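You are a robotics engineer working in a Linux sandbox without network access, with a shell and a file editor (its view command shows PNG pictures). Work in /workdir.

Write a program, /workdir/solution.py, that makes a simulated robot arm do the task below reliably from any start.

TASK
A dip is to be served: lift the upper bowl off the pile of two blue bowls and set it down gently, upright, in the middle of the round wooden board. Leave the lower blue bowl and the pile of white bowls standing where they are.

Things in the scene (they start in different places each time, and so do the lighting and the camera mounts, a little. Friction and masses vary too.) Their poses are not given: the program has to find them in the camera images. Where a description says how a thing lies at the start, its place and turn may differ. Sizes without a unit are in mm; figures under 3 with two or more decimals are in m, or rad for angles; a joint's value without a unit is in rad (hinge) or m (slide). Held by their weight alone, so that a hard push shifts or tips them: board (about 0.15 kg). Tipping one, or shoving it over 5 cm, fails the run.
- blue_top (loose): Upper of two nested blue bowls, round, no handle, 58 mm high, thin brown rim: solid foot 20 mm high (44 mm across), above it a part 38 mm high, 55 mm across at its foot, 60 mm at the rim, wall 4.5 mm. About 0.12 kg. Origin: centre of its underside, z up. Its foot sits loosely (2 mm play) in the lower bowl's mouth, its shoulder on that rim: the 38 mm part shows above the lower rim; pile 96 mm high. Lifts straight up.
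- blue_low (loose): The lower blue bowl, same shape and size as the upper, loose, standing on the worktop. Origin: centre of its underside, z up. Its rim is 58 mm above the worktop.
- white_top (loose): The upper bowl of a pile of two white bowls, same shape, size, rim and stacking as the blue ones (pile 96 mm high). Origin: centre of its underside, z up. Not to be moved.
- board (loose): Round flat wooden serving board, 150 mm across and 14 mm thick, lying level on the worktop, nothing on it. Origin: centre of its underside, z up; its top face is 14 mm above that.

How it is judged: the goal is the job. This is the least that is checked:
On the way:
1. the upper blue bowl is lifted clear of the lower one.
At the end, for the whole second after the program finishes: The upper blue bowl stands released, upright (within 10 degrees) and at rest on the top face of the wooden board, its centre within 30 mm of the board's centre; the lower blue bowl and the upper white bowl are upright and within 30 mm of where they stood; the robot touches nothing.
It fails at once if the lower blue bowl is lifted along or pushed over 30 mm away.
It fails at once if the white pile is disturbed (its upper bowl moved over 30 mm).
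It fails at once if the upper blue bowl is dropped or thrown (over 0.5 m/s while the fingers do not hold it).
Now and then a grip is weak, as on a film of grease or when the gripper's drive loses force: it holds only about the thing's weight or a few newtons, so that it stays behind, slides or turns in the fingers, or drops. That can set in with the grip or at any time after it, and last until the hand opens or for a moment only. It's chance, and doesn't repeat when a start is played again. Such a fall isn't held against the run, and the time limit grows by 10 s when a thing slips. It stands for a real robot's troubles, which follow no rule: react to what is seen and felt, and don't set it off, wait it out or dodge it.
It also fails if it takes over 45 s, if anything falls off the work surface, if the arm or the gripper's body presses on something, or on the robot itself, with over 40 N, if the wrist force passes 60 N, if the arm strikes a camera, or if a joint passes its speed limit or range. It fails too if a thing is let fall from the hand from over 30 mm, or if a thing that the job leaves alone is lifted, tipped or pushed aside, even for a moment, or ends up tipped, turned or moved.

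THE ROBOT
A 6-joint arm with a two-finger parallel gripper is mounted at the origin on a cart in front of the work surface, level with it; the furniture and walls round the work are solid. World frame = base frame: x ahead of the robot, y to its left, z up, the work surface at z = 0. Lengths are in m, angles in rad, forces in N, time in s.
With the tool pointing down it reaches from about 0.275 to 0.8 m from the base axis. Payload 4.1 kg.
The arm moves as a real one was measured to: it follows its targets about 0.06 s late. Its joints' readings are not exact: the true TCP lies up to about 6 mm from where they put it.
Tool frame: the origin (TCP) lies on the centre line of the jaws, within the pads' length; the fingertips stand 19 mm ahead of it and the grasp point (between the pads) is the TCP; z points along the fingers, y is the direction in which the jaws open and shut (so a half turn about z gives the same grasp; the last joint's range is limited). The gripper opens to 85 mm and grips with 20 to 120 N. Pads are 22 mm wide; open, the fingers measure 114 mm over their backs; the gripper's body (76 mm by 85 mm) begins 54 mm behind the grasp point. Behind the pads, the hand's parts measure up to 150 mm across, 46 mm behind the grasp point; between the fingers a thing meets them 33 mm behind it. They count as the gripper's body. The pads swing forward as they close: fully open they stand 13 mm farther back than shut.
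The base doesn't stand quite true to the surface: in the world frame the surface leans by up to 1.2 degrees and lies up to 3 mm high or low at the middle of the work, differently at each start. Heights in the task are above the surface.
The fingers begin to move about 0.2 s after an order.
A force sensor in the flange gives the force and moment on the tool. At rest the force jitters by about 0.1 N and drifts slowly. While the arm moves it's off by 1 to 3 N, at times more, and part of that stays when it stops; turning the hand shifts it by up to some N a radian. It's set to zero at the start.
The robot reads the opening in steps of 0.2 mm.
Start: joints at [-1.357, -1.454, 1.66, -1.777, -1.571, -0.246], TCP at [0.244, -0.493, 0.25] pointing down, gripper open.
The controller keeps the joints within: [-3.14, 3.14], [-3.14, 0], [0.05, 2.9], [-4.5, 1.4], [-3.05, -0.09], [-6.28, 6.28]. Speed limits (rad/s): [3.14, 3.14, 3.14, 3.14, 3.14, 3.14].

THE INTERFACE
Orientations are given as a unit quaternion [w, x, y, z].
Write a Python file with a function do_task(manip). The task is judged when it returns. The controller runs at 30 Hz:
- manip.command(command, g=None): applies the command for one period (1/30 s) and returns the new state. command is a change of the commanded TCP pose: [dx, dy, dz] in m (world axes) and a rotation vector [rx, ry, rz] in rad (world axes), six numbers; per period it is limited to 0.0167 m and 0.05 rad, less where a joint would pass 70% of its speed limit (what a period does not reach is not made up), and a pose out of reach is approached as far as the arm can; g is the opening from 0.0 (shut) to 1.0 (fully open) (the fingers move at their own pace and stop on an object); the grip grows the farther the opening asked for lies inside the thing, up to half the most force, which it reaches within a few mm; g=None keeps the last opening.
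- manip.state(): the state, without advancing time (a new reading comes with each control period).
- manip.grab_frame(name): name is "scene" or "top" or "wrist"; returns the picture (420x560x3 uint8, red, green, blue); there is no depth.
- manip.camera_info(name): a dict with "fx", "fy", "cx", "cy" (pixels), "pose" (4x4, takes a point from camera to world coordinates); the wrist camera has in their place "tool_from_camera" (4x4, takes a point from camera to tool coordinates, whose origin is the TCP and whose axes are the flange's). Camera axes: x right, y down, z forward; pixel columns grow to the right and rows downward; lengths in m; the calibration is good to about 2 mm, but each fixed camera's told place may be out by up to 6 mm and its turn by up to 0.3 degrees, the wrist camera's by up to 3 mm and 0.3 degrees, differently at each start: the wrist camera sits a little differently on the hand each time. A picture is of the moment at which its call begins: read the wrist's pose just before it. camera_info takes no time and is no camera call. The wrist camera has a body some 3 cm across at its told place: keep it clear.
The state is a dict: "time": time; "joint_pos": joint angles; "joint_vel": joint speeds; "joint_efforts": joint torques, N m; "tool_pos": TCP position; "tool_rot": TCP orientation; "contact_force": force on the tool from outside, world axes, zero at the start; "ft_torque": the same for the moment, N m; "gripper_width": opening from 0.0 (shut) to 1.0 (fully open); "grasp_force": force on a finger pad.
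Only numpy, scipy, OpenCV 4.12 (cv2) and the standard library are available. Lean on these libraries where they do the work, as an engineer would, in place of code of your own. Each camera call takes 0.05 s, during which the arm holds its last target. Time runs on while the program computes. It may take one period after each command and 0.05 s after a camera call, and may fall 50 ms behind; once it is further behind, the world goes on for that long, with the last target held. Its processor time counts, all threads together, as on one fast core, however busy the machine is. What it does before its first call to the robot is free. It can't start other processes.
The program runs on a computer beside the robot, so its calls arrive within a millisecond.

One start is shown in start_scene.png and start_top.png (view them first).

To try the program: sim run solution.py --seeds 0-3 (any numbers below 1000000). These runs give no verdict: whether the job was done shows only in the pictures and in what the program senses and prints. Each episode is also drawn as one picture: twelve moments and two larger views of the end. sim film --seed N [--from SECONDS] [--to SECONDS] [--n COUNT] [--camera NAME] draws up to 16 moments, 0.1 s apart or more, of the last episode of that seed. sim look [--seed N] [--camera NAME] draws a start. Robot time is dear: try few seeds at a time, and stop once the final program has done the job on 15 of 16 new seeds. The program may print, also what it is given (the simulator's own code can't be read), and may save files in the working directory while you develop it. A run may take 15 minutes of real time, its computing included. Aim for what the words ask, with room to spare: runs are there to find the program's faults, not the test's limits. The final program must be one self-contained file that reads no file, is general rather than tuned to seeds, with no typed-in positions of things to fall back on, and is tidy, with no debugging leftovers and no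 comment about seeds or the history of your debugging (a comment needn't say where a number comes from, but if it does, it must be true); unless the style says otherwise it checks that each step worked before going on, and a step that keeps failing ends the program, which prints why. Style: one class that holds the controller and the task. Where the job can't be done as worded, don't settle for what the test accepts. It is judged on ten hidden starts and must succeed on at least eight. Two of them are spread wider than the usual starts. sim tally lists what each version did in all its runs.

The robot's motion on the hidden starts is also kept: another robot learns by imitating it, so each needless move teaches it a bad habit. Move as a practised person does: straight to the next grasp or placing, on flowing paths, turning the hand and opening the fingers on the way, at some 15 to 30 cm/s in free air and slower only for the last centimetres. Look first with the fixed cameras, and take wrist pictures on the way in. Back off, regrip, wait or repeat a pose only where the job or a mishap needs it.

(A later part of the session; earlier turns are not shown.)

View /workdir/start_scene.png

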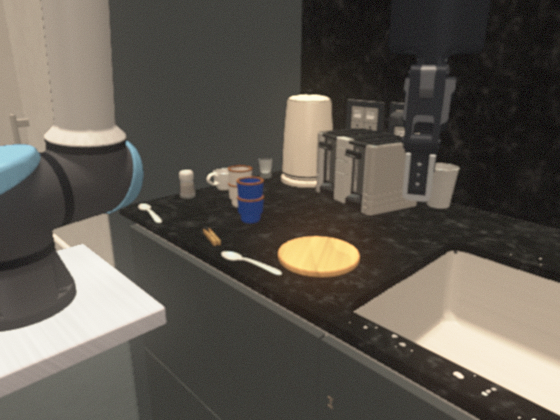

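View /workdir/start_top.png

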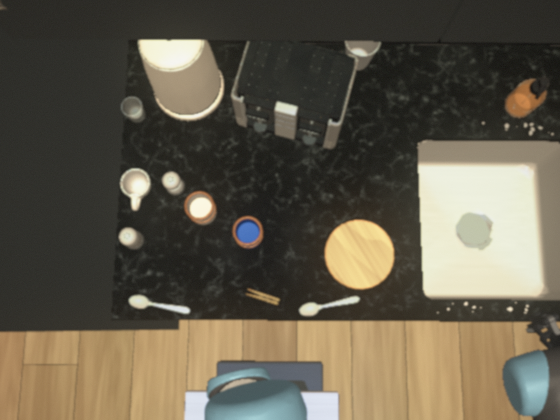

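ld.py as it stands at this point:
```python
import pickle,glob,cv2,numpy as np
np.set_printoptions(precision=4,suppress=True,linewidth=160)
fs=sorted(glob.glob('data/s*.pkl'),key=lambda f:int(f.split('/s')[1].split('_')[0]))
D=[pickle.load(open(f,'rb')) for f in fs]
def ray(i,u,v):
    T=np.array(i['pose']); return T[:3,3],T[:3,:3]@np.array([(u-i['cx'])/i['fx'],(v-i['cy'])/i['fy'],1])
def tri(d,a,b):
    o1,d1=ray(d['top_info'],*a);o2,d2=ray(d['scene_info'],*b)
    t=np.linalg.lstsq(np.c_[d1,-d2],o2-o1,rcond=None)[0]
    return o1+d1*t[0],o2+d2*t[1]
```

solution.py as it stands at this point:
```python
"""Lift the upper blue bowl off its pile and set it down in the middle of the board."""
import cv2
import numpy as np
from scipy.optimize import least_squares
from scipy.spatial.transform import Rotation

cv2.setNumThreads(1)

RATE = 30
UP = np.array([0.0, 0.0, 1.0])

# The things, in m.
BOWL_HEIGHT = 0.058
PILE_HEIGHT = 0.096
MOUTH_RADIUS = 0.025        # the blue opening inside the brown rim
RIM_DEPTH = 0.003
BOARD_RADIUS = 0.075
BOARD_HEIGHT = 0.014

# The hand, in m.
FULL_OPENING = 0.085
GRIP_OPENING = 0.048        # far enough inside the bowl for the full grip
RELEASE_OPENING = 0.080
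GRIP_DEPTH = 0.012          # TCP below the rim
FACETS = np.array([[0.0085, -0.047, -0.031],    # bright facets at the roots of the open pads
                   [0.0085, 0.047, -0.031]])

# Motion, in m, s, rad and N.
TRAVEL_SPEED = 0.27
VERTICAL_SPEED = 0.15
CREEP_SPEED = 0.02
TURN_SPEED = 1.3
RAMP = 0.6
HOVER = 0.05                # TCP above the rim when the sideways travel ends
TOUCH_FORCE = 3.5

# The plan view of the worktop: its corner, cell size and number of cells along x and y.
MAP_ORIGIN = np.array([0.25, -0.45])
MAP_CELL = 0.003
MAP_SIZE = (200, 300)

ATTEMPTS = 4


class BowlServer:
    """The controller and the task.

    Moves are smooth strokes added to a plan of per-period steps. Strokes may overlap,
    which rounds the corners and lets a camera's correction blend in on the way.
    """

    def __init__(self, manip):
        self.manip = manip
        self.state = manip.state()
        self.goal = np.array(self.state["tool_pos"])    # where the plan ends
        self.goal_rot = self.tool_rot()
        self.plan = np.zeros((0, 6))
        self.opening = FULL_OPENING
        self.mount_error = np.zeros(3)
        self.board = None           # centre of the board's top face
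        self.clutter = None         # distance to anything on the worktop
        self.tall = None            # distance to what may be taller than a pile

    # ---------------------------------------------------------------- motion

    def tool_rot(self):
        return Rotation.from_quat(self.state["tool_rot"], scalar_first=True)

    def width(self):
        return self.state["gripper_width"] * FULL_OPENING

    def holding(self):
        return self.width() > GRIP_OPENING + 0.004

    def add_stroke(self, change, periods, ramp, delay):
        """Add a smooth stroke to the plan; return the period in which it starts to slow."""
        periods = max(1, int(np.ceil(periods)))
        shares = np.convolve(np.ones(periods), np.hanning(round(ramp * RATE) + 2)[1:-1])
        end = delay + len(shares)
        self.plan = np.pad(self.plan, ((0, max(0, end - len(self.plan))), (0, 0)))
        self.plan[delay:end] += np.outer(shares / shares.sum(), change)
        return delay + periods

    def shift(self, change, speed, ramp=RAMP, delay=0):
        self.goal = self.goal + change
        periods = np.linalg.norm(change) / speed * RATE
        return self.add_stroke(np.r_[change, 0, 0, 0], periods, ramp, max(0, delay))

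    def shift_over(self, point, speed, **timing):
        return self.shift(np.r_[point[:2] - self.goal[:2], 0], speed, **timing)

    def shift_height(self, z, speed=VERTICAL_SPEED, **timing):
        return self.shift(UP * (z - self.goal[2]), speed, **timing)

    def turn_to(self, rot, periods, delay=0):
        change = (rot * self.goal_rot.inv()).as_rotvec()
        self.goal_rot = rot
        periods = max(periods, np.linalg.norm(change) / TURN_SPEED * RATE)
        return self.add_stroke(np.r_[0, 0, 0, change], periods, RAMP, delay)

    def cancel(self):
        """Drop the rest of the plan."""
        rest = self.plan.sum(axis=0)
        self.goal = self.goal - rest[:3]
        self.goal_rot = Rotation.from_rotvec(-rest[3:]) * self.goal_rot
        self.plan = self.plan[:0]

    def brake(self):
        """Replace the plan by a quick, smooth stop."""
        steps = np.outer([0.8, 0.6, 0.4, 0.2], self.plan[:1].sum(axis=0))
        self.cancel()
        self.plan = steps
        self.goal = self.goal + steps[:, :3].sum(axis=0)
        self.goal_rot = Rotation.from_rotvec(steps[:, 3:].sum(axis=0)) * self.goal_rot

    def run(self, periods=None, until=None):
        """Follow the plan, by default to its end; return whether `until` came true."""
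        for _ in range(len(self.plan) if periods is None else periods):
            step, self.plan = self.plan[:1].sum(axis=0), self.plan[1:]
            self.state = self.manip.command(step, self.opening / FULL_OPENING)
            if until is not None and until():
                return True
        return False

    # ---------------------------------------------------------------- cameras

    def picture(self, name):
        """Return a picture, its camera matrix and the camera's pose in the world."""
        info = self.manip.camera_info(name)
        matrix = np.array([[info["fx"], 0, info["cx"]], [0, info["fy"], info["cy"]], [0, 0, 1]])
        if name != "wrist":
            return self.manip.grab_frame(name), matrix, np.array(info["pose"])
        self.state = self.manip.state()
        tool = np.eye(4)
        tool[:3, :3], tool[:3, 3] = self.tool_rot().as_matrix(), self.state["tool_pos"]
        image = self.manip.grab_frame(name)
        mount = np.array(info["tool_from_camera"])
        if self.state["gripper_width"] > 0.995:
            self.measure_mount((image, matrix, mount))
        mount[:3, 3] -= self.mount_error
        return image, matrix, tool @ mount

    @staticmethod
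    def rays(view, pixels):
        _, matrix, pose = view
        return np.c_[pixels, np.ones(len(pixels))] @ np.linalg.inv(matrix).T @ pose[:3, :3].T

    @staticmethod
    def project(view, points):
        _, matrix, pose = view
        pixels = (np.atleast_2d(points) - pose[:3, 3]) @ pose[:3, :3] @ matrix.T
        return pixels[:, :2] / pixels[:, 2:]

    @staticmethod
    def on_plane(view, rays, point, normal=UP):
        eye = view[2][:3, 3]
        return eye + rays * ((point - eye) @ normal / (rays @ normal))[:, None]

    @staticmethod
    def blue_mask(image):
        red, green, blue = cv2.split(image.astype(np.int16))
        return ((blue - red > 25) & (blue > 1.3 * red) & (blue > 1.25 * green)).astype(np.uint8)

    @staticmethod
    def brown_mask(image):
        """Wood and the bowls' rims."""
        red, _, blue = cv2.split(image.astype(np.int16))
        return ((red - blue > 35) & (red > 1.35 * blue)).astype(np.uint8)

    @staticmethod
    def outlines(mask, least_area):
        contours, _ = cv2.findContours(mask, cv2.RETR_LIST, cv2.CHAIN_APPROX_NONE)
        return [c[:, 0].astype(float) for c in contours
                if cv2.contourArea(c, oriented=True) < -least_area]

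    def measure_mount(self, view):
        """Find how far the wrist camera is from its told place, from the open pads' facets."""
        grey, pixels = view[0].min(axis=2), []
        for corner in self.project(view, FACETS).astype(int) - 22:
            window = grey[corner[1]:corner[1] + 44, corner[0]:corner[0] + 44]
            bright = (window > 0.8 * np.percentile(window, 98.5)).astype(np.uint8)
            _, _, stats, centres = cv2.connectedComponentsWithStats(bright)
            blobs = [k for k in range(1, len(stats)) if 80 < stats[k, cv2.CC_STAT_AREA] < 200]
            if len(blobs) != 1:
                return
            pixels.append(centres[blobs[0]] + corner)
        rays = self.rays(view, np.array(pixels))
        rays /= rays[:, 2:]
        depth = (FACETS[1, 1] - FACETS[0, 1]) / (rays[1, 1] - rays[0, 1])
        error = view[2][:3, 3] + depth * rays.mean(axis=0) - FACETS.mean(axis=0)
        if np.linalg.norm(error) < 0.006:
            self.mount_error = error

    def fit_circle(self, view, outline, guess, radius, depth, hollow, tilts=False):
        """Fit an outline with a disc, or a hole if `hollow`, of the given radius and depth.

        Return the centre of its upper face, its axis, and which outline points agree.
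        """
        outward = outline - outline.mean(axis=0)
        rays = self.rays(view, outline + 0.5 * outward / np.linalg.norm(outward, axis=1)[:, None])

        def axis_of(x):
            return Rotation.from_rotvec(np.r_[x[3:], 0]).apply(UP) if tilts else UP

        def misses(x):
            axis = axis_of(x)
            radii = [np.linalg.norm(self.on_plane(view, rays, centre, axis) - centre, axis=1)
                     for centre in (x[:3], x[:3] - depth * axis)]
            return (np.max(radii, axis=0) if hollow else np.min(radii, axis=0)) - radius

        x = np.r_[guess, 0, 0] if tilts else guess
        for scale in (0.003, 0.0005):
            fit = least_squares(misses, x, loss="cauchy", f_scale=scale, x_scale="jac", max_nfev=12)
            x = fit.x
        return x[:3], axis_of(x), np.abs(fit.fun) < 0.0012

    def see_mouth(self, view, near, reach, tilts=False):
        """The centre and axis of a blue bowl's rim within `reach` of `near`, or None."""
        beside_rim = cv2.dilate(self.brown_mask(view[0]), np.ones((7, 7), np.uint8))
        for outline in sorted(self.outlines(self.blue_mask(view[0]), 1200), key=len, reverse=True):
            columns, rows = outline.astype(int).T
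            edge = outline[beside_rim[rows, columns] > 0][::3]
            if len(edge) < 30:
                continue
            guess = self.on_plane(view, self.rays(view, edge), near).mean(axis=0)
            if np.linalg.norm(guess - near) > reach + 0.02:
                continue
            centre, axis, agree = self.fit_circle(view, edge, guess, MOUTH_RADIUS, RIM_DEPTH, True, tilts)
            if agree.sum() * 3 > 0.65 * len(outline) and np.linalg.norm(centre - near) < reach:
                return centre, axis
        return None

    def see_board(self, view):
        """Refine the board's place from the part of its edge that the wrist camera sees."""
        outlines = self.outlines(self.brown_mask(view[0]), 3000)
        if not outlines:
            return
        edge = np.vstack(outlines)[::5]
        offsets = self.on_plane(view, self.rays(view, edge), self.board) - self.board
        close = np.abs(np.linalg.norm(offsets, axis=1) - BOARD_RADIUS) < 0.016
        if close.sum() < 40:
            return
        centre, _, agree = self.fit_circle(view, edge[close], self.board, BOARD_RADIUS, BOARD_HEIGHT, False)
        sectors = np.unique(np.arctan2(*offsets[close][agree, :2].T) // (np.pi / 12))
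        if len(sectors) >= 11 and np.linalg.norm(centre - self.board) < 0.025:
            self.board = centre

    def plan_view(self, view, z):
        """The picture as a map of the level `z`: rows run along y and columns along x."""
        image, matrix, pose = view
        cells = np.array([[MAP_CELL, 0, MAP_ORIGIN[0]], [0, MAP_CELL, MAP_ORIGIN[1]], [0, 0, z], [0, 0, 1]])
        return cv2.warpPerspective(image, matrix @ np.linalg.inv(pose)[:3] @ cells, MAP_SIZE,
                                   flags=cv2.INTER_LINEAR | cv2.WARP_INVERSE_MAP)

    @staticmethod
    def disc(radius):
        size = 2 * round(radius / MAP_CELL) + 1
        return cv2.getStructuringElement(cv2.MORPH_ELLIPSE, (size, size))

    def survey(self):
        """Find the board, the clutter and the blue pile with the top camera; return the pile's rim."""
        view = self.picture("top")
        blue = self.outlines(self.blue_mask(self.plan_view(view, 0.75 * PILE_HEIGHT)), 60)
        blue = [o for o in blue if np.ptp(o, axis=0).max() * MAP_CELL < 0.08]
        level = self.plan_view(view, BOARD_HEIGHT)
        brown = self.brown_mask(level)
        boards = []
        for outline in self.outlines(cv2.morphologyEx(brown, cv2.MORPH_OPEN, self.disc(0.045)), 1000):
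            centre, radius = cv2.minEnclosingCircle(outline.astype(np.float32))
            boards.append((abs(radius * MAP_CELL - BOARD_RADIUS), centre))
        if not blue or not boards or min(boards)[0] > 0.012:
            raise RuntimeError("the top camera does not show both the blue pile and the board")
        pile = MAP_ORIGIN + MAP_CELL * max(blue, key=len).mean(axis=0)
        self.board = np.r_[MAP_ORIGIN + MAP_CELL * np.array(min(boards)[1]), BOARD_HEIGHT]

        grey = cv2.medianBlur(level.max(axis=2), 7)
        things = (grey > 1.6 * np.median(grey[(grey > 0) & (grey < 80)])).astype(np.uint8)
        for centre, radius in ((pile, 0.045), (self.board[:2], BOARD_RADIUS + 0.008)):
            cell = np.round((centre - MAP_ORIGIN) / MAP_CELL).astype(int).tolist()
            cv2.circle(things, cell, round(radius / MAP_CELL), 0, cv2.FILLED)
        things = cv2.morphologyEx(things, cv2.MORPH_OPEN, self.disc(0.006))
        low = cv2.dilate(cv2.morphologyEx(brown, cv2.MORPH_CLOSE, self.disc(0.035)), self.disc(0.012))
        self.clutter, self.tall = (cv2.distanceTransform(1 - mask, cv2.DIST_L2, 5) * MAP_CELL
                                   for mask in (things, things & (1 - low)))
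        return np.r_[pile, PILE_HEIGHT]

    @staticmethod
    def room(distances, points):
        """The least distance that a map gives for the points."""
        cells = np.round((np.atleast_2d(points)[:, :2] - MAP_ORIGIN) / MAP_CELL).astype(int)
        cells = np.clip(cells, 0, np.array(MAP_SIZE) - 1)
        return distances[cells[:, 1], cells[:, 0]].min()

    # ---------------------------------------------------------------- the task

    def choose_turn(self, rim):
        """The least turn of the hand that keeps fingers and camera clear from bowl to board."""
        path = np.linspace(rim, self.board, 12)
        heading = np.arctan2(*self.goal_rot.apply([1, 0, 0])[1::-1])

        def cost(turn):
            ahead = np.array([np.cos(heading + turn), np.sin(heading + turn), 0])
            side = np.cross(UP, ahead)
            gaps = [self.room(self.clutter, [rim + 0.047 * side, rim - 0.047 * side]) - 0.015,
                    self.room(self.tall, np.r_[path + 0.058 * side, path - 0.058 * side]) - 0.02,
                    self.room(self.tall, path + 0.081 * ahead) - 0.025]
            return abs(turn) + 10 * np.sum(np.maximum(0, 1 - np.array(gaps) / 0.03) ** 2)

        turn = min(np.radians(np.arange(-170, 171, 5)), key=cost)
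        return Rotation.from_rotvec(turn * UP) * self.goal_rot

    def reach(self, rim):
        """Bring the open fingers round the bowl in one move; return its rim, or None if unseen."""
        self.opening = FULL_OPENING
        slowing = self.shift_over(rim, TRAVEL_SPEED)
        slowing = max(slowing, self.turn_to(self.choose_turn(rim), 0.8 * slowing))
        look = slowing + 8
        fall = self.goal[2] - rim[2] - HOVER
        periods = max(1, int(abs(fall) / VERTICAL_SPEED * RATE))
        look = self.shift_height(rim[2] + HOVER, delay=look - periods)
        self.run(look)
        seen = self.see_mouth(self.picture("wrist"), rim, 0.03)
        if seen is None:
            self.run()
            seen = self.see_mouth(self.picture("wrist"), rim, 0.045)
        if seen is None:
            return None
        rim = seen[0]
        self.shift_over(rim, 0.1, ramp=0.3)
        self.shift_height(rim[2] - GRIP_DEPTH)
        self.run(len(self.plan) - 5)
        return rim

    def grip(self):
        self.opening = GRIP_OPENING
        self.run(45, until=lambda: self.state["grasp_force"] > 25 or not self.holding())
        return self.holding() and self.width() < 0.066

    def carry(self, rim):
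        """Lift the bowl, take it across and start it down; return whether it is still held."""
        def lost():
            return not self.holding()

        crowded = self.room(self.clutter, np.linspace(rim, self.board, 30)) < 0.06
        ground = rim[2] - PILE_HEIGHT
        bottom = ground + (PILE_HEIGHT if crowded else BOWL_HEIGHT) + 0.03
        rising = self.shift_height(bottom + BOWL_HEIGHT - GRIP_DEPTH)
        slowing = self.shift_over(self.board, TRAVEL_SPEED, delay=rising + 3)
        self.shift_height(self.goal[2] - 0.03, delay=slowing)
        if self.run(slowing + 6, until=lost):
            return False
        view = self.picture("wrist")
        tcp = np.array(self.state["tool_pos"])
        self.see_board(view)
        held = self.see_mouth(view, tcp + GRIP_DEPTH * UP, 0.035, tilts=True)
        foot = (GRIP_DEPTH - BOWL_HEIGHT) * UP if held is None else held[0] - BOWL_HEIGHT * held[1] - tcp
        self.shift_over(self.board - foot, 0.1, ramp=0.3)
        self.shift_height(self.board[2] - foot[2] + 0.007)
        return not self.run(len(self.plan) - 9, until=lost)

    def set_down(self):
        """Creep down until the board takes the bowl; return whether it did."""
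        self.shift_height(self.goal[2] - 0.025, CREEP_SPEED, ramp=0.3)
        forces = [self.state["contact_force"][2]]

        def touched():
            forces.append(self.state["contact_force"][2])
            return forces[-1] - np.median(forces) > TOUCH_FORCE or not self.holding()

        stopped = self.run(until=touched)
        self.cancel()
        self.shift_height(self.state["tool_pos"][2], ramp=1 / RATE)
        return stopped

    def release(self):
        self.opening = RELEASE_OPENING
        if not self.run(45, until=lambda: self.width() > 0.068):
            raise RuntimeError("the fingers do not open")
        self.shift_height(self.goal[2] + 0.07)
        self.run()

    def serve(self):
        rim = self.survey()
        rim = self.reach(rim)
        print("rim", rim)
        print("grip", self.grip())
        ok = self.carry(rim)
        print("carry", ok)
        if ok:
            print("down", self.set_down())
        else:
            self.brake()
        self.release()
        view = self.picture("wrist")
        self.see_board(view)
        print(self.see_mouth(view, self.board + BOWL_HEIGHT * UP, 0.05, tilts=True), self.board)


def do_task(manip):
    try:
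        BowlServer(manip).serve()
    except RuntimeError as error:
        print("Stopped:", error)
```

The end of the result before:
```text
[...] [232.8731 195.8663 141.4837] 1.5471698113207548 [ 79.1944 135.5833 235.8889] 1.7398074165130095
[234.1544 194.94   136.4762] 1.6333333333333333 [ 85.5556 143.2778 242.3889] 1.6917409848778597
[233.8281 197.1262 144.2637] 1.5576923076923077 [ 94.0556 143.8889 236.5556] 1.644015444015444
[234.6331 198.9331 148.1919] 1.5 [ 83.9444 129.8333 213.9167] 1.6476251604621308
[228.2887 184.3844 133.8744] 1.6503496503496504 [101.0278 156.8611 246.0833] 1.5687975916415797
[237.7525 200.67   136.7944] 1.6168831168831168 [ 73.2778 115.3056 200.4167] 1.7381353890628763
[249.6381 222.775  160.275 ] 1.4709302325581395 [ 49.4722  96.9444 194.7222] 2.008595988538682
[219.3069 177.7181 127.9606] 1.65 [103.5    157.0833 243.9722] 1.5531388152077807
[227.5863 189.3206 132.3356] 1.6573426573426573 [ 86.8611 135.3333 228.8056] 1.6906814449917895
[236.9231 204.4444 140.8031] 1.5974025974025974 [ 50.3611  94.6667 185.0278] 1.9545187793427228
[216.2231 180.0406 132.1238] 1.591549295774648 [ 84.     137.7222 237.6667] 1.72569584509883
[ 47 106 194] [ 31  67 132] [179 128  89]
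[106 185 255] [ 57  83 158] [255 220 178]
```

```bash
cd /workdir; python3 - <<'E'
s=open('solution.py').read()
s=s.replace("""        return ((blue - red > 25) & (blue > 1.3 * red) & (blue > 1.25 * green)).astype(np.uint8)""",
"""        deep = (blue > 1.25 * green) | (blue > 245)
        return ((blue - red > 25) & (blue > 1.3 * red) & deep).astype(np.uint8)""")
s=s.replace("""        return ((red - blue > 35) & (red > 1.35 * blue)).astype(np.uint8)""",
"""        return (((red - blue > 35) & (red > 1.35 * blue)) | (red - blue > 55)).astype(np.uint8)""")
open('solution.py','w').write(s)
E
cat > tail.py <<'E'

_task=do_task
def do_task(manip):
    import pickle,os
    L=dict(log=[],pics=[],info={n:manip.camera_info(n) for n in('top','scene','wrist')})
    class W:
        state=lambda s:manip.state()
        camera_info=lambda s,n:manip.camera_info(n)
        def grab_frame(s,n):
            st=manip.state(); im=manip.grab_frame(n); L['pics'].append((n,st,im)); return im
        def command(s,c,g=None):
            st=manip.command(c,g); L['log'].append((np.array(c),g,st)); return st
    try: _task(W())
    finally:
        key='%05d'%(abs(L['info']['top']['pose'][0][3])*1e7%1e5)
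        print('log',key); pickle.dump(L,open('w/r%s.pkl'%key,'wb'))
E
cat > go.sh <<'E'
cat solution.py $2 tail.py > dev.py; sim run dev.py --seeds $1
E
cat > show.py <<'E'
from ld import *
import sys
L=pickle.load(open('w/r%s.pkl'%sys.argv[1],'rb')); a,b=map(float,sys.argv[2:4]); k=int(sys.argv[4]) if len(sys.argv)>4 else 1
p=None
for j,(c,g,s) in enumerate(L['log']):
    v=0 if p is None else np.linalg.norm(s['tool_pos']-p['tool_pos'])/(s['time']-p['time']); p=s
    if a<=s['time']<=b and j%k==0: print('%.2f'%s['time'],s['tool_pos'],'v%.3f g%.2f w%.1f gf%.1f'%(v,g,s['gripper_width']*85,s['grasp_force']),np.round(s['contact_force'],1))
im=[i[:,:,::-1] for n,_,i in L['pics']]; print([(n,round(s['time'],2)) for n,s,_ in L['pics']])
im+=[im[0]*0]*(-len(im)%4); cv2.imwrite('z.png',np.vstack([np.hstack(im[k:k+4]) for k in range(0,len(im),4)]))
E
sh go.sh 4,5
```

```text
seed 4: ran (9.57 s)
  peaks (forces smoothed over 0.04 s; joint_speed as a share of its limit): {'wrist_N': 12.0, 'joint_speed': 0.26}
  printed:
    rim [0.52448452 0.07466734 0.10057934]
    grip True
    carry True
    down True
    (array([ 0.55745903, -0.1266289 ,  0.07567604]), array([ 0.00386029, -0.0259997 ,  0.9996545 ])) [ 0.55712618 -0.12713644  0.01537312]
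    log 37299
seed 5: ran (7.7 s)
  peaks (forces smoothed over 0.04 s; joint_speed as a share of its limit): {'wrist_N': 13.67, 'joint_speed': 0.17}
  printed:
    rim [ 0.44050315 -0.24188806  0.09441086]
    grip True
    carry True
    down True
    (array([ 0.54231902, -0.13409154,  0.07065077]), array([ 0.02318151, -0.03406101,  0.99915087])) [ 0.54237343 -0.1327572   0.01027607]
    log 18944
seed 4 drawn, picture: /workdir/pics/film_20_4.png
seed 5 drawn, picture: /workdir/pics/film_20_5.png
2 run
```

```bash
cd /workdir; python3 show.py 37299 2.0 10
```

View /workdir/z.png

View /workdir/pics/film_20_4.png

```text
2.02 [ 0.4373 -0.0993  0.2503] v0.268 g1.00 w85.0 gf0.0 [-1.1  0.8  0.7]
2.05 [ 0.4412 -0.0913  0.2503] v0.267 g1.00 w85.0 gf0.0 [-0.4  1.4  0.7]
2.08 [ 0.4452 -0.0833  0.2503] v0.269 g1.00 w85.0 gf0.0 [0.1 0.9 0.8]
2.12 [ 0.4491 -0.0753  0.2503] v0.267 g1.00 w85.0 gf0.0 [-1.4  0.9  1.1]
2.15 [ 0.4531 -0.0673  0.2501] v0.269 g1.00 w85.0 gf0.0 [-0.9  2.2  0.4]
2.18 [ 0.457  -0.0593  0.2499] v0.268 g1.00 w85.0 gf0.0 [-0.3  0.9  1.1]
2.22 [ 0.461  -0.0513  0.2493] v0.268 g1.00 w85.0 gf0.0 [-0.6  1.6  0.7]
2.25 [ 0.4649 -0.0432  0.2484] v0.270 g1.00 w85.0 gf0.0 [-0.7  0.3  0.5]
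2.28 [ 0.4689 -0.0352  0.2472] v0.271 g1.00 w85.0 gf0.0 [-0.8  0.9  0.8]
2.32 [ 0.4728 -0.0272  0.2454] v0.272 g1.00 w85.0 gf0.0 [-1.3  2.   1. ]
2.35 [ 0.4768 -0.0192  0.2432] v0.277 g1.00 w85.0 gf0.0 [0.7 0.9 0.2]
2.38 [ 0.4807 -0.0112  0.2404] v0.281 g1.00 w85.0 gf0.0 [ 0.2  0.4 -0. ]
2.42 [ 0.4847 -0.0031  0.2372] v0.285 g1.00 w85.0 gf0.0 [-0.5  0.8  0. ]
2.45 [0.4886 0.0049 0.2334] v0.291 g1.00 w85.0 gf0.0 [-0.1  0.7  1.3]
2.48 [0.4925 0.0129 0.2293] v0.295 g1.00 w85.0 gf0.0 [-0.3  0.4  0.7]
2.52 [0.4964 0.0208 0.2248] v0.296 g1.00 w85.0 gf0.0 [-0.3  0.8  0.9]
2.55 [0.5002 0.0286 0.2201] v0.296 g1.00 w85.0 gf0.0 [-0.6  0.7  0.1]
2.58 [0.5038 0.0362 0.2152] v0.292 g1.00 w85.0 gf0.0 [-0.1  1.1  0.2]
2.62 [0.5073 0.0433 0.2103] v0.280 g1.00 w85.0 gf0.0 [0.5 0.6 0.6]
2.65 [0.5105 0.0499 0.2053] v0.266 g1.00 w85.0 gf0.0 [-0.1  1.5  1.2]
2.68 [0.5134 0.0558 0.2003] v0.250 g1.00 w85.0 gf0.0 [-0.3  2.4  1.1]
2.72 [0.5159 0.061  0.1953] v0.229 g1.00 w85.0 gf0.0 [-0.2  2.2  0. ]
2.80 [0.5188 0.0676 0.1873] v0.129 g1.00 w85.0 gf0.0 [-1.5 -0.7  2.2]
2.83 [0.5201 0.0694 0.1847] v0.104 g1.00 w85.0 gf0.0 [0.4 0.8 2.1]
2.87 [0.5214 0.0716 0.1805] v0.144 g1.00 w85.0 gf0.0 [-0.1  1.5  0.5]
2.90 [0.5224 0.0733 0.1757] v0.157 g1.00 w85.0 gf0.0 [0.1 2.3 1.2]
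2.93 [0.5232 0.0744 0.1706] v0.157 g1.00 w85.0 gf0.0 [-0.4  2.7  0.7]
2.97 [0.5237 0.0749 0.1656] v0.151 g1.00 w85.0 gf0.0 [-0.3  3.4  0.3]
3.00 [0.5241 0.075  0.1606] v0.151 g1.00 w85.0 gf0.0 [-0.2  2.  -0.3]
3.03 [0.5243 0.075  0.1557] v0.149 g1.00 w85.0 gf0.0 [-0.5  1.4 -0.4]
3.07 [0.5244 0.0748 0.1508] v0.147 g1.00 w85.0 gf0.0 [-0.   0.9 -0.5]
3.10 [0.5245 0.0747 0.1459] v0.146 g1.00 w85.0 gf0.0 [-0.7  1.1  0.2]
3.13 [0.5245 0.0746 0.141 ] v0.146 g1.00 w85.0 gf0.0 [-0.4  2.3  1. ]
3.17 [0.5245 0.0747 0.1362] v0.145 g1.00 w85.0 gf0.0 [0.3 0.8 0.9]
3.20 [0.5245 0.0746 0.1313] v0.145 g1.00 w85.0 gf0.0 [0.7 1.  0.2]
3.23 [0.5245 0.0747 0.1265] v0.145 g1.00 w85.0 gf0.0 [ 0.3  1.2 -0.4]
3.27 [0.5245 0.0746 0.1218] v0.142 g1.00 w85.0 gf0.0 [0.6 1.2 0.2]
3.30 [0.5245 0.0747 0.1171] v0.140 g1.00 w85.0 gf0.0 [0.5 1.2 0.7]
3.33 [0.5245 0.0747 0.1127] v0.134 g1.00 w85.0 gf0.0 [0.5 0.9 0.1]
3.37 [0.5244 0.0747 0.1084] v0.129 g1.00 w85.0 gf0.0 [0.6 1.8 0.3]
3.40 [0.5244 0.0747 0.1044] v0.119 g1.00 w85.0 gf0.0 [ 0.6  1.3 -0. ]
3.43 [0.5244 0.0747 0.1008] v0.107 g1.00 w85.0 gf0.0 [ 0.9  0.7 -0.5]
3.47 [0.5244 0.0747 0.0977] v0.093 g1.00 w85.0 gf0.0 [ 0.2  1.1 -0.9]
3.50 [0.5243 0.0747 0.0951] v0.079 g1.00 w85.0 gf0.0 [-0.1  1.4 -0.5]
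3.53 [0.5243 0.0747 0.093 ] v0.064 g1.00 w85.0 gf0.0 [-0.2  1.5 -0.2]
3.57 [0.5244 0.0747 0.0914] v0.046 g1.00 w85.0 gf0.0 [0.4 1.2 0. ]
3.60 [0.5244 0.0747 0.0902] v0.036 g0.56 w85.0 gf0.0 [ 0.3  1.5 -0.2]
3.63 [0.5244 0.0747 0.0894] v0.025 g0.56 w85.0 gf0.0 [ 0.2  1.4 -0.4]
3.67 [0.5244 0.0747 0.0889] v0.016 g0.56 w85.0 gf0.0 [-0.1  1.4 -0.4]
3.70 [0.5244 0.0747 0.0886] v0.008 g0.56 w85.0 gf0.0 [-0.1  1.4  0. ]
3.73 [0.5244 0.0747 0.0885] v0.003 g0.56 w85.0 gf0.0 [-0.1  1.2  0.2]
3.77 [0.5244 0.0747 0.0885] v0.001 g0.56 w85.0 gf0.0 [-0.   1.5  0.1]
3.80 [0.5245 0.0747 0.0885] v0.002 g0.56 w81.6 gf0.0 [-0.3  1.3  0.1]
3.83 [0.5245 0.0747 0.0886] v0.000 g0.56 w77.4 gf0.0 [-0.1  1.5  0.3]
3.87 [0.5245 0.0747 0.0886] v0.000 g0.56 w72.8 gf0.0 [-0.1  1.3  0.3]
3.90 [0.5245 0.0746 0.0886] v0.001 g0.56 w68.3 gf0.0 [-0.2  1.5  0.2]
3.93 [0.5245 0.0747 0.0886] v0.001 g0.56 w63.6 gf0.0 [-0.   1.2  0.3]
3.97 [0.5246 0.0746 0.0888] v0.006 g0.56 w59.7 gf62.7 [-1.4  1.  12. ]
4.00 [0.5249 0.0746 0.0891] v0.014 g0.56 w59.4 gf62.9 [1.2 1.2 6.4]
4.03 [0.525  0.0746 0.0892] v0.003 g0.56 w59.4 gf63.0 [1.3 1.3 6. ]
4.07 [0.525  0.0746 0.0892] v0.001 g0.56 w59.4 gf63.1 [1.1 1.2 5.1]
4.10 [0.5249 0.0746 0.0893] v0.004 g0.56 w59.4 gf63.6 [0.8 1.2 3.1]
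4.13 [0.5247 0.0746 0.0895] v0.006 g0.56 w59.4 gf64.2 [0.5 0.9 0.3]
4.17 [0.5245 0.0747 0.0898] v0.012 g0.56 w59.4 gf64.6 [-0.5  0.5 -1.6]
4.20 [0.5244 0.0747 0.0905] v0.022 g0.56 w59.4 gf64.6 [-0.1  0.9 -2. ]
4.23 [0.5243 0.0747 0.0916] v0.035 g0.56 w59.4 gf64.6 [ 0.2  0.9 -2.2]
4.27 [0.5243 0.0747 0.0933] v0.050 g0.56 w59.4 gf64.6 [-0.3  1.  -2.9]
4.30 [0.5243 0.0747 0.0955] v0.066 g0.56 w59.4 gf64.6 [ 0.   0.8 -3.2]
4.33 [0.5242 0.0747 0.0982] v0.081 g0.56 w59.4 gf64.6 [ 0.   1.4 -2.7]
4.37 [0.5243 0.0746 0.1014] v0.097 g0.56 w59.4 gf64.6 [-0.2  1.4 -2.7]
4.40 [0.5243 0.0747 0.1051] v0.110 g0.56 w59.4 gf64.6 [-0.5  1.1 -1.8]
4.43 [0.5243 0.0747 0.1092] v0.123 g0.56 w59.4 gf64.6 [ 0.2  0.5 -1.9]
4.47 [0.5243 0.0747 0.1136] v0.131 g0.56 w59.4 gf64.6 [-0.5  1.4 -2.1]
4.50 [0.5244 0.0747 0.1183] v0.140 g0.56 w59.4 gf64.6 [-0.   1.3 -1.9]
4.53 [0.5244 0.0747 0.123 ] v0.143 g0.56 w59.4 gf64.6 [ 0.2  1.5 -2.1]
4.57 [0.5244 0.0747 0.1279] v0.147 g0.56 w59.4 gf64.6 [-0.4  2.3 -1.9]
4.60 [0.5244 0.0747 0.1328] v0.147 g0.56 w59.4 gf64.6 [-0.3  1.3 -2.1]
4.63 [0.5244 0.0747 0.1377] v0.147 g0.56 w59.4 gf64.6 [ 0.7  1.3 -1.4]
4.67 [0.5245 0.0747 0.1426] v0.145 g0.56 w59.4 gf64.6 [ 0.2  1.6 -1.8]
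4.70 [0.5244 0.0747 0.1473] v0.143 g0.56 w59.4 gf64.6 [ 0.1  1.  -1.1]
4.73 [0.5245 0.0746 0.1519] v0.139 g0.56 w59.4 gf64.6 [ 0.6  0.8 -0.9]
4.77 [0.5245 0.0746 0.1563] v0.131 g0.56 w59.4 gf64.6 [ 0.2  0.4 -0.6]
4.80 [0.5245 0.0743 0.1603] v0.122 g0.56 w59.4 gf64.6 [ 0.1  1.  -0.2]
4.83 [0.5246 0.0738 0.164 ] v0.110 g0.56 w59.4 gf64.6 [0.3 2.2 0.1]
4.87 [0.5248 0.0728 0.1672] v0.100 g0.56 w59.4 gf64.6 [0.4 3.  0. ]
4.90 [0.525  0.0712 0.1699] v0.093 g0.56 w59.4 gf64.6 [ 0.3  2.4 -1. ]
4.93 [0.5253 0.069  0.172 ] v0.094 g0.56 w59.4 gf64.6 [-0.8  2.6 -0.5]
4.97 [0.5257 0.0659 0.1737] v0.106 g0.56 w59.4 gf64.6 [-1.1  2.9 -0.9]
5.00 [0.5262 0.062  0.1749] v0.125 g0.56 w59.4 gf64.6 [-0.3  3.2 -0.7]
5.03 [0.5269 0.0571 0.1757] v0.149 g0.56 w59.4 gf64.6 [-0.7  3.  -1.1]
5.07 [0.5276 0.0514 0.1762] v0.174 g0.56 w59.4 gf64.6 [-0.7  3.7 -1.7]
5.10 [0.5285 0.0448 0.1765] v0.199 g0.56 w59.4 gf64.6 [ 0.   3.3 -1.6]
5.13 [0.5294 0.0376 0.1766] v0.220 g0.56 w59.4 gf64.6 [-0.   3.2 -1.1]
5.17 [0.5305 0.0297 0.1766] v0.237 g0.56 w59.4 gf64.6 [ 0.3  2.5 -1.7]
5.20 [0.5315 0.0215 0.1766] v0.250 g0.56 w59.4 gf64.6 [-0.3  1.6 -2. ]
5.23 [0.5327 0.0129 0.1766] v0.258 g0.56 w59.4 gf64.6 [ 0.3  1.2 -2.5]
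5.27 [0.5338 0.0042 0.1765] v0.262 g0.56 w59.4 gf64.6 [ 0.6  1.1 -1. ]
5.30 [ 0.535  -0.0045  0.1765] v0.265 g0.56 w59.4 gf64.6 [-0.3  2.  -1.2]
5.33 [ 0.5362 -0.0133  0.1765] v0.265 g0.56 w59.4 gf64.6 [-0.1  0.7 -1.3]
5.37 [ 0.5373 -0.022   0.1765] v0.265 g0.56 w59.4 gf64.6 [-1.6  2.  -1.2]
5.40 [ 0.5385 -0.0308  0.1765] v0.264 g0.56 w59.4 gf64.6 [-0.6  1.4 -1.5]
5.43 [ 0.5396 -0.0395  0.1765] v0.265 g0.56 w59.4 gf64.6 [-1.1  1.6 -2.1]
5.47 [ 0.5408 -0.0483  0.1765] v0.264 g0.56 w59.4 gf64.6 [-0.9  1.  -1.8]
5.50 [ 0.5419 -0.057   0.1765] v0.264 g0.56 w59.4 gf64.6 [-0.2  1.2 -1.4]
5.53 [ 0.5431 -0.0656  0.1764] v0.262 g0.56 w59.4 gf64.6 [-0.   1.3 -2.3]
5.57 [ 0.5442 -0.0741  0.1763] v0.256 g0.56 w59.4 gf64.6 [ 0.4  1.6 -0.5]
5.60 [ 0.5454 -0.0823  0.176 ] v0.249 g0.56 w59.4 gf64.6 [ 0.4  1.4 -0.8]
5.63 [ 0.5464 -0.0901  0.1755] v0.236 g0.56 w59.4 gf64.6 [ 0.5  1.  -0.6]
5.72 [ 0.5477 -0.1011  0.1739] v0.135 g0.56 w59.4 gf64.6 [-0.5  4.4  0.2]
5.75 [ 0.5483 -0.1046  0.173 ] v0.110 g0.56 w59.4 gf64.6 [-0.2  3.1  0.2]
5.78 [ 0.5493 -0.1094  0.1716] v0.153 g0.56 w59.4 gf64.6 [-0.5  0.8  0.5]
5.82 [ 0.5504 -0.1141  0.1694] v0.159 g0.56 w59.4 gf64.6 [-0.9 -0.5  0.3]
5.85 [ 0.5517 -0.1181  0.1666] v0.151 g0.56 w59.4 gf64.6 [-1.2 -0.1 -0.6]
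5.88 [ 0.5532 -0.1213  0.1633] v0.144 g0.56 w59.4 gf64.6 [-1.2 -0.2 -0.5]
5.92 [ 0.5547 -0.1236  0.1596] v0.139 g0.56 w59.4 gf64.6 [-0.4 -0.3 -1. ]
5.95 [ 0.5559 -0.1252  0.1554] v0.139 g0.56 w59.4 gf64.6 [-0.2 -0.1 -1.1]
5.98 [ 0.5568 -0.1262  0.1509] v0.141 g0.56 w59.4 gf64.6 [ 0.4  0.1 -0.9]
6.02 [ 0.5573 -0.1268  0.1463] v0.141 g0.56 w59.4 gf64.6 [ 0.5  0.8 -0.3]
6.05 [ 0.5575 -0.127   0.1415] v0.144 g0.56 w59.4 gf64.6 [ 0.6  1.1 -1.3]
6.08 [ 0.5576 -0.127   0.1366] v0.147 g0.56 w59.4 gf64.6 [-0.4  1.1 -0.7]
6.12 [ 0.5575 -0.127   0.1317] v0.145 g0.56 w59.4 gf64.6 [-0.5  1.1 -1.6]
6.15 [ 0.5575 -0.127   0.1269] v0.145 g0.56 w59.4 gf64.6 [ 0.   1.2 -1.9]
6.18 [ 0.5575 -0.1269  0.122 ] v0.146 g0.56 w59.4 gf64.6 [-0.4  1.1 -0.9]
6.22 [ 0.5575 -0.1269  0.1172] v0.144 g0.56 w59.4 gf64.6 [ 0.3  1.6 -0.8]
6.25 [ 0.5575 -0.1269  0.1124] v0.145 g0.56 w59.4 gf64.6 [-0.6  1.2 -0.8]
6.28 [ 0.5575 -0.1269  0.1076] v0.144 g0.56 w59.4 gf64.6 [-1.3  0.9 -1. ]
6.32 [ 0.5575 -0.1269  0.1028] v0.143 g0.56 w59.4 gf64.6 [-0.7  0.7 -1. ]
6.35 [ 0.5575 -0.1269  0.0982] v0.140 g0.56 w59.4 gf64.6 [-1.3  0.7 -1.3]
6.38 [ 0.5575 -0.1269  0.0936] v0.136 g0.56 w59.4 gf64.6 [ 0.3  0.8 -1.6]
6.42 [ 0.5575 -0.1269  0.0894] v0.128 g0.56 w59.4 gf64.6 [ 0.3  0.9 -1.6]
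6.45 [ 0.5574 -0.1269  0.0854] v0.119 g0.56 w59.4 gf64.6 [-0.2  1.1 -2.2]
6.48 [ 0.5574 -0.1269  0.0818] v0.108 g0.56 w59.4 gf64.6 [-0.7  1.  -1.8]
6.52 [ 0.5574 -0.1268  0.0786] v0.094 g0.56 w59.4 gf64.6 [-0.1  1.5 -1.5]
6.55 [ 0.5574 -0.1269  0.076 ] v0.080 g0.56 w59.4 gf64.6 [ 0.2  1.1 -1.5]
6.58 [ 0.5574 -0.1268  0.0739] v0.063 g0.56 w59.4 gf64.6 [-0.6  1.4 -1.6]
6.62 [ 0.5574 -0.1269  0.0721] v0.052 g0.56 w59.4 gf64.6 [-0.2  1.2 -1.4]
6.65 [ 0.5574 -0.1269  0.0707] v0.042 g0.56 w59.4 gf64.6 [-0.2  0.8 -1.2]
6.68 [ 0.5574 -0.1269  0.0695] v0.036 g0.56 w59.4 gf64.6 [-0.4  1.1 -1.3]
6.72 [ 0.5574 -0.1269  0.0686] v0.028 g0.56 w59.4 gf64.6 [-0.1  1.1 -1.5]
6.75 [ 0.5575 -0.1269  0.0678] v0.024 g0.56 w59.4 gf64.6 [-0.1  1.2 -1.1]
6.78 [ 0.5575 -0.1269  0.0671] v0.022 g0.56 w59.4 gf64.6 [-0.2  1.2 -1.3]
6.82 [ 0.5575 -0.1269  0.0664] v0.021 g0.56 w59.4 gf64.6 [-0.   1.4 -1.4]
6.85 [ 0.5576 -0.127   0.0659] v0.014 g0.56 w59.4 gf66.0 [-3.4  2.6 14.7]
6.88 [ 0.5579 -0.1271  0.0659] v0.009 g0.94 w59.4 gf65.7 [-2.   2.2 13.4]
6.92 [ 0.5578 -0.1271  0.0661] v0.006 g0.94 w59.4 gf64.7 [0.4 0.9 1.2]
6.95 [ 0.5577 -0.127   0.0661] v0.004 g0.94 w59.4 gf64.8 [0.4 1.  1. ]
6.98 [ 0.5577 -0.127   0.0661] v0.001 g0.94 w59.4 gf64.8 [0.5 0.7 1.3]
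7.02 [ 0.5577 -0.127   0.0661] v0.001 g0.94 w59.4 gf64.8 [0.4 0.8 1.6]
7.05 [ 0.5577 -0.127   0.0662] v0.001 g0.94 w59.4 gf64.8 [0.4 0.9 1.8]
7.08 [ 0.5576 -0.1269  0.066 ] v0.006 g0.94 w62.9 gf0.0 [-0.  1. -0.]
7.12 [ 0.5576 -0.1269  0.066 ] v0.001 g0.94 w67.5 gf0.0 [-0.1  0.9  0.1]
7.15 [ 0.5576 -0.127   0.066 ] v0.001 g0.94 w72.0 gf0.0 [0.1 0.8 0.4]
7.18 [ 0.5576 -0.1269  0.066 ] v0.001 g0.94 w76.6 gf0.0 [0.2 0.9 0.2]
7.22 [ 0.5576 -0.1269  0.066 ] v0.001 g0.94 w79.7 gf0.0 [-0.   0.9  0.3]
7.25 [ 0.5576 -0.1269  0.066 ] v0.002 g0.94 w80.0 gf0.0 [0.  1.  0.1]
7.28 [ 0.5575 -0.1269  0.0661] v0.004 g0.94 w80.0 gf0.0 [ 0.3  0.9 -0.1]
7.32 [ 0.5575 -0.1269  0.0664] v0.009 g0.94 w80.0 gf0.0 [0.2 0.9 0.2]
7.35 [ 0.5575 -0.1269  0.0669] v0.015 g0.94 w80.0 gf0.0 [ 0.1  1.1 -0.3]
7.38 [ 0.5575 -0.1269  0.0677] v0.024 g0.94 w80.0 gf0.0 [-0.2  1.1 -0.6]
7.42 [ 0.5575 -0.1269  0.0689] v0.035 g0.94 w80.0 gf0.0 [-0.2  1.4 -0.9]
7.45 [ 0.5574 -0.1269  0.0705] v0.049 g0.94 w80.0 gf0.0 [-0.5  1.1 -0.9]
7.48 [ 0.5574 -0.1269  0.0726] v0.063 g0.94 w80.0 gf0.0 [-0.6  0.9 -0.5]
7.52 [ 0.5574 -0.1269  0.0752] v0.078 g0.94 w80.0 gf0.0 [-1.   1.  -0.8]
7.55 [ 0.5575 -0.1269  0.0783] v0.092 g0.94 w80.0 gf0.0 [ 0.   1.2 -0.1]
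7.58 [ 0.5574 -0.1269  0.0818] v0.105 g0.94 w80.0 gf0.0 [-0.6  1.1 -0.9]
7.62 [ 0.5575 -0.1269  0.0857] v0.117 g0.94 w80.0 gf0.0 [-0.2  1.2 -0.1]
7.65 [ 0.5575 -0.1269  0.0899] v0.126 g0.94 w80.0 gf0.0 [-0.2  2.2 -0.2]
7.68 [ 0.5575 -0.1269  0.0943] v0.132 g0.94 w80.0 gf0.0 [ 0.3  1.1 -0.1]
7.72 [ 0.5575 -0.1269  0.0989] v0.138 g0.94 w80.0 gf0.0 [0.  1.1 0.2]
7.75 [ 0.5576 -0.1269  0.1035] v0.138 g0.94 w80.0 gf0.0 [ 0.2  1.2 -0.3]
7.78 [ 0.5576 -0.1269  0.1081] v0.137 g0.94 w80.0 gf0.0 [0.1 0.8 0.3]
7.82 [ 0.5576 -0.1269  0.1125] v0.132 g0.94 w80.0 gf0.0 [ 0.4  0.7 -0.1]
7.85 [ 0.5576 -0.127   0.1166] v0.125 g0.94 w80.0 gf0.0 [0.2 1.1 0.5]
7.88 [ 0.5577 -0.127   0.1205] v0.117 g0.94 w80.0 gf0.0 [1.6 1.2 0.5]
7.92 [ 0.5577 -0.127   0.124 ] v0.105 g0.94 w80.0 gf0.0 [0.1 2.2 0.5]
7.95 [ 0.5577 -0.127   0.1271] v0.091 g0.94 w80.0 gf0.0 [-0.4  2.4  0.3]
7.98 [ 0.5577 -0.127   0.1296] v0.077 g0.94 w80.0 gf0.0 [-0.2  1.9  0.2]
8.02 [ 0.5577 -0.127   0.1317] v0.062 g0.94 w80.0 gf0.0 [-0.5  1.3  0.7]
8.05 [ 0.5577 -0.127   0.1333] v0.048 g0.94 w80.0 gf0.0 [0.1 1.1 0.3]
8.08 [ 0.5577 -0.127   0.1345] v0.035 g0.94 w80.0 gf0.0 [-0.2  1.  -0. ]
8.12 [ 0.5577 -0.127   0.1352] v0.023 g0.94 w80.0 gf0.0 [-0.2  1.  -0.1]
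8.15 [ 0.5577 -0.1269  0.1357] v0.014 g0.94 w80.0 gf0.0 [-0.2  0.9  0. ]
8.18 [ 0.5576 -0.127   0.1359] v0.007 g0.94 w80.0 gf0.0 [-0.   1.1 -0.3]
8.22 [ 0.5576 -0.1269  0.136 ] v0.003 g0.94 w80.0 gf0.0 [-0.2  1.5 -0.3]
[('top', 0.0), ('wrist', 2.72), ('wrist', 5.63), ('wrist', 8.22)]
```

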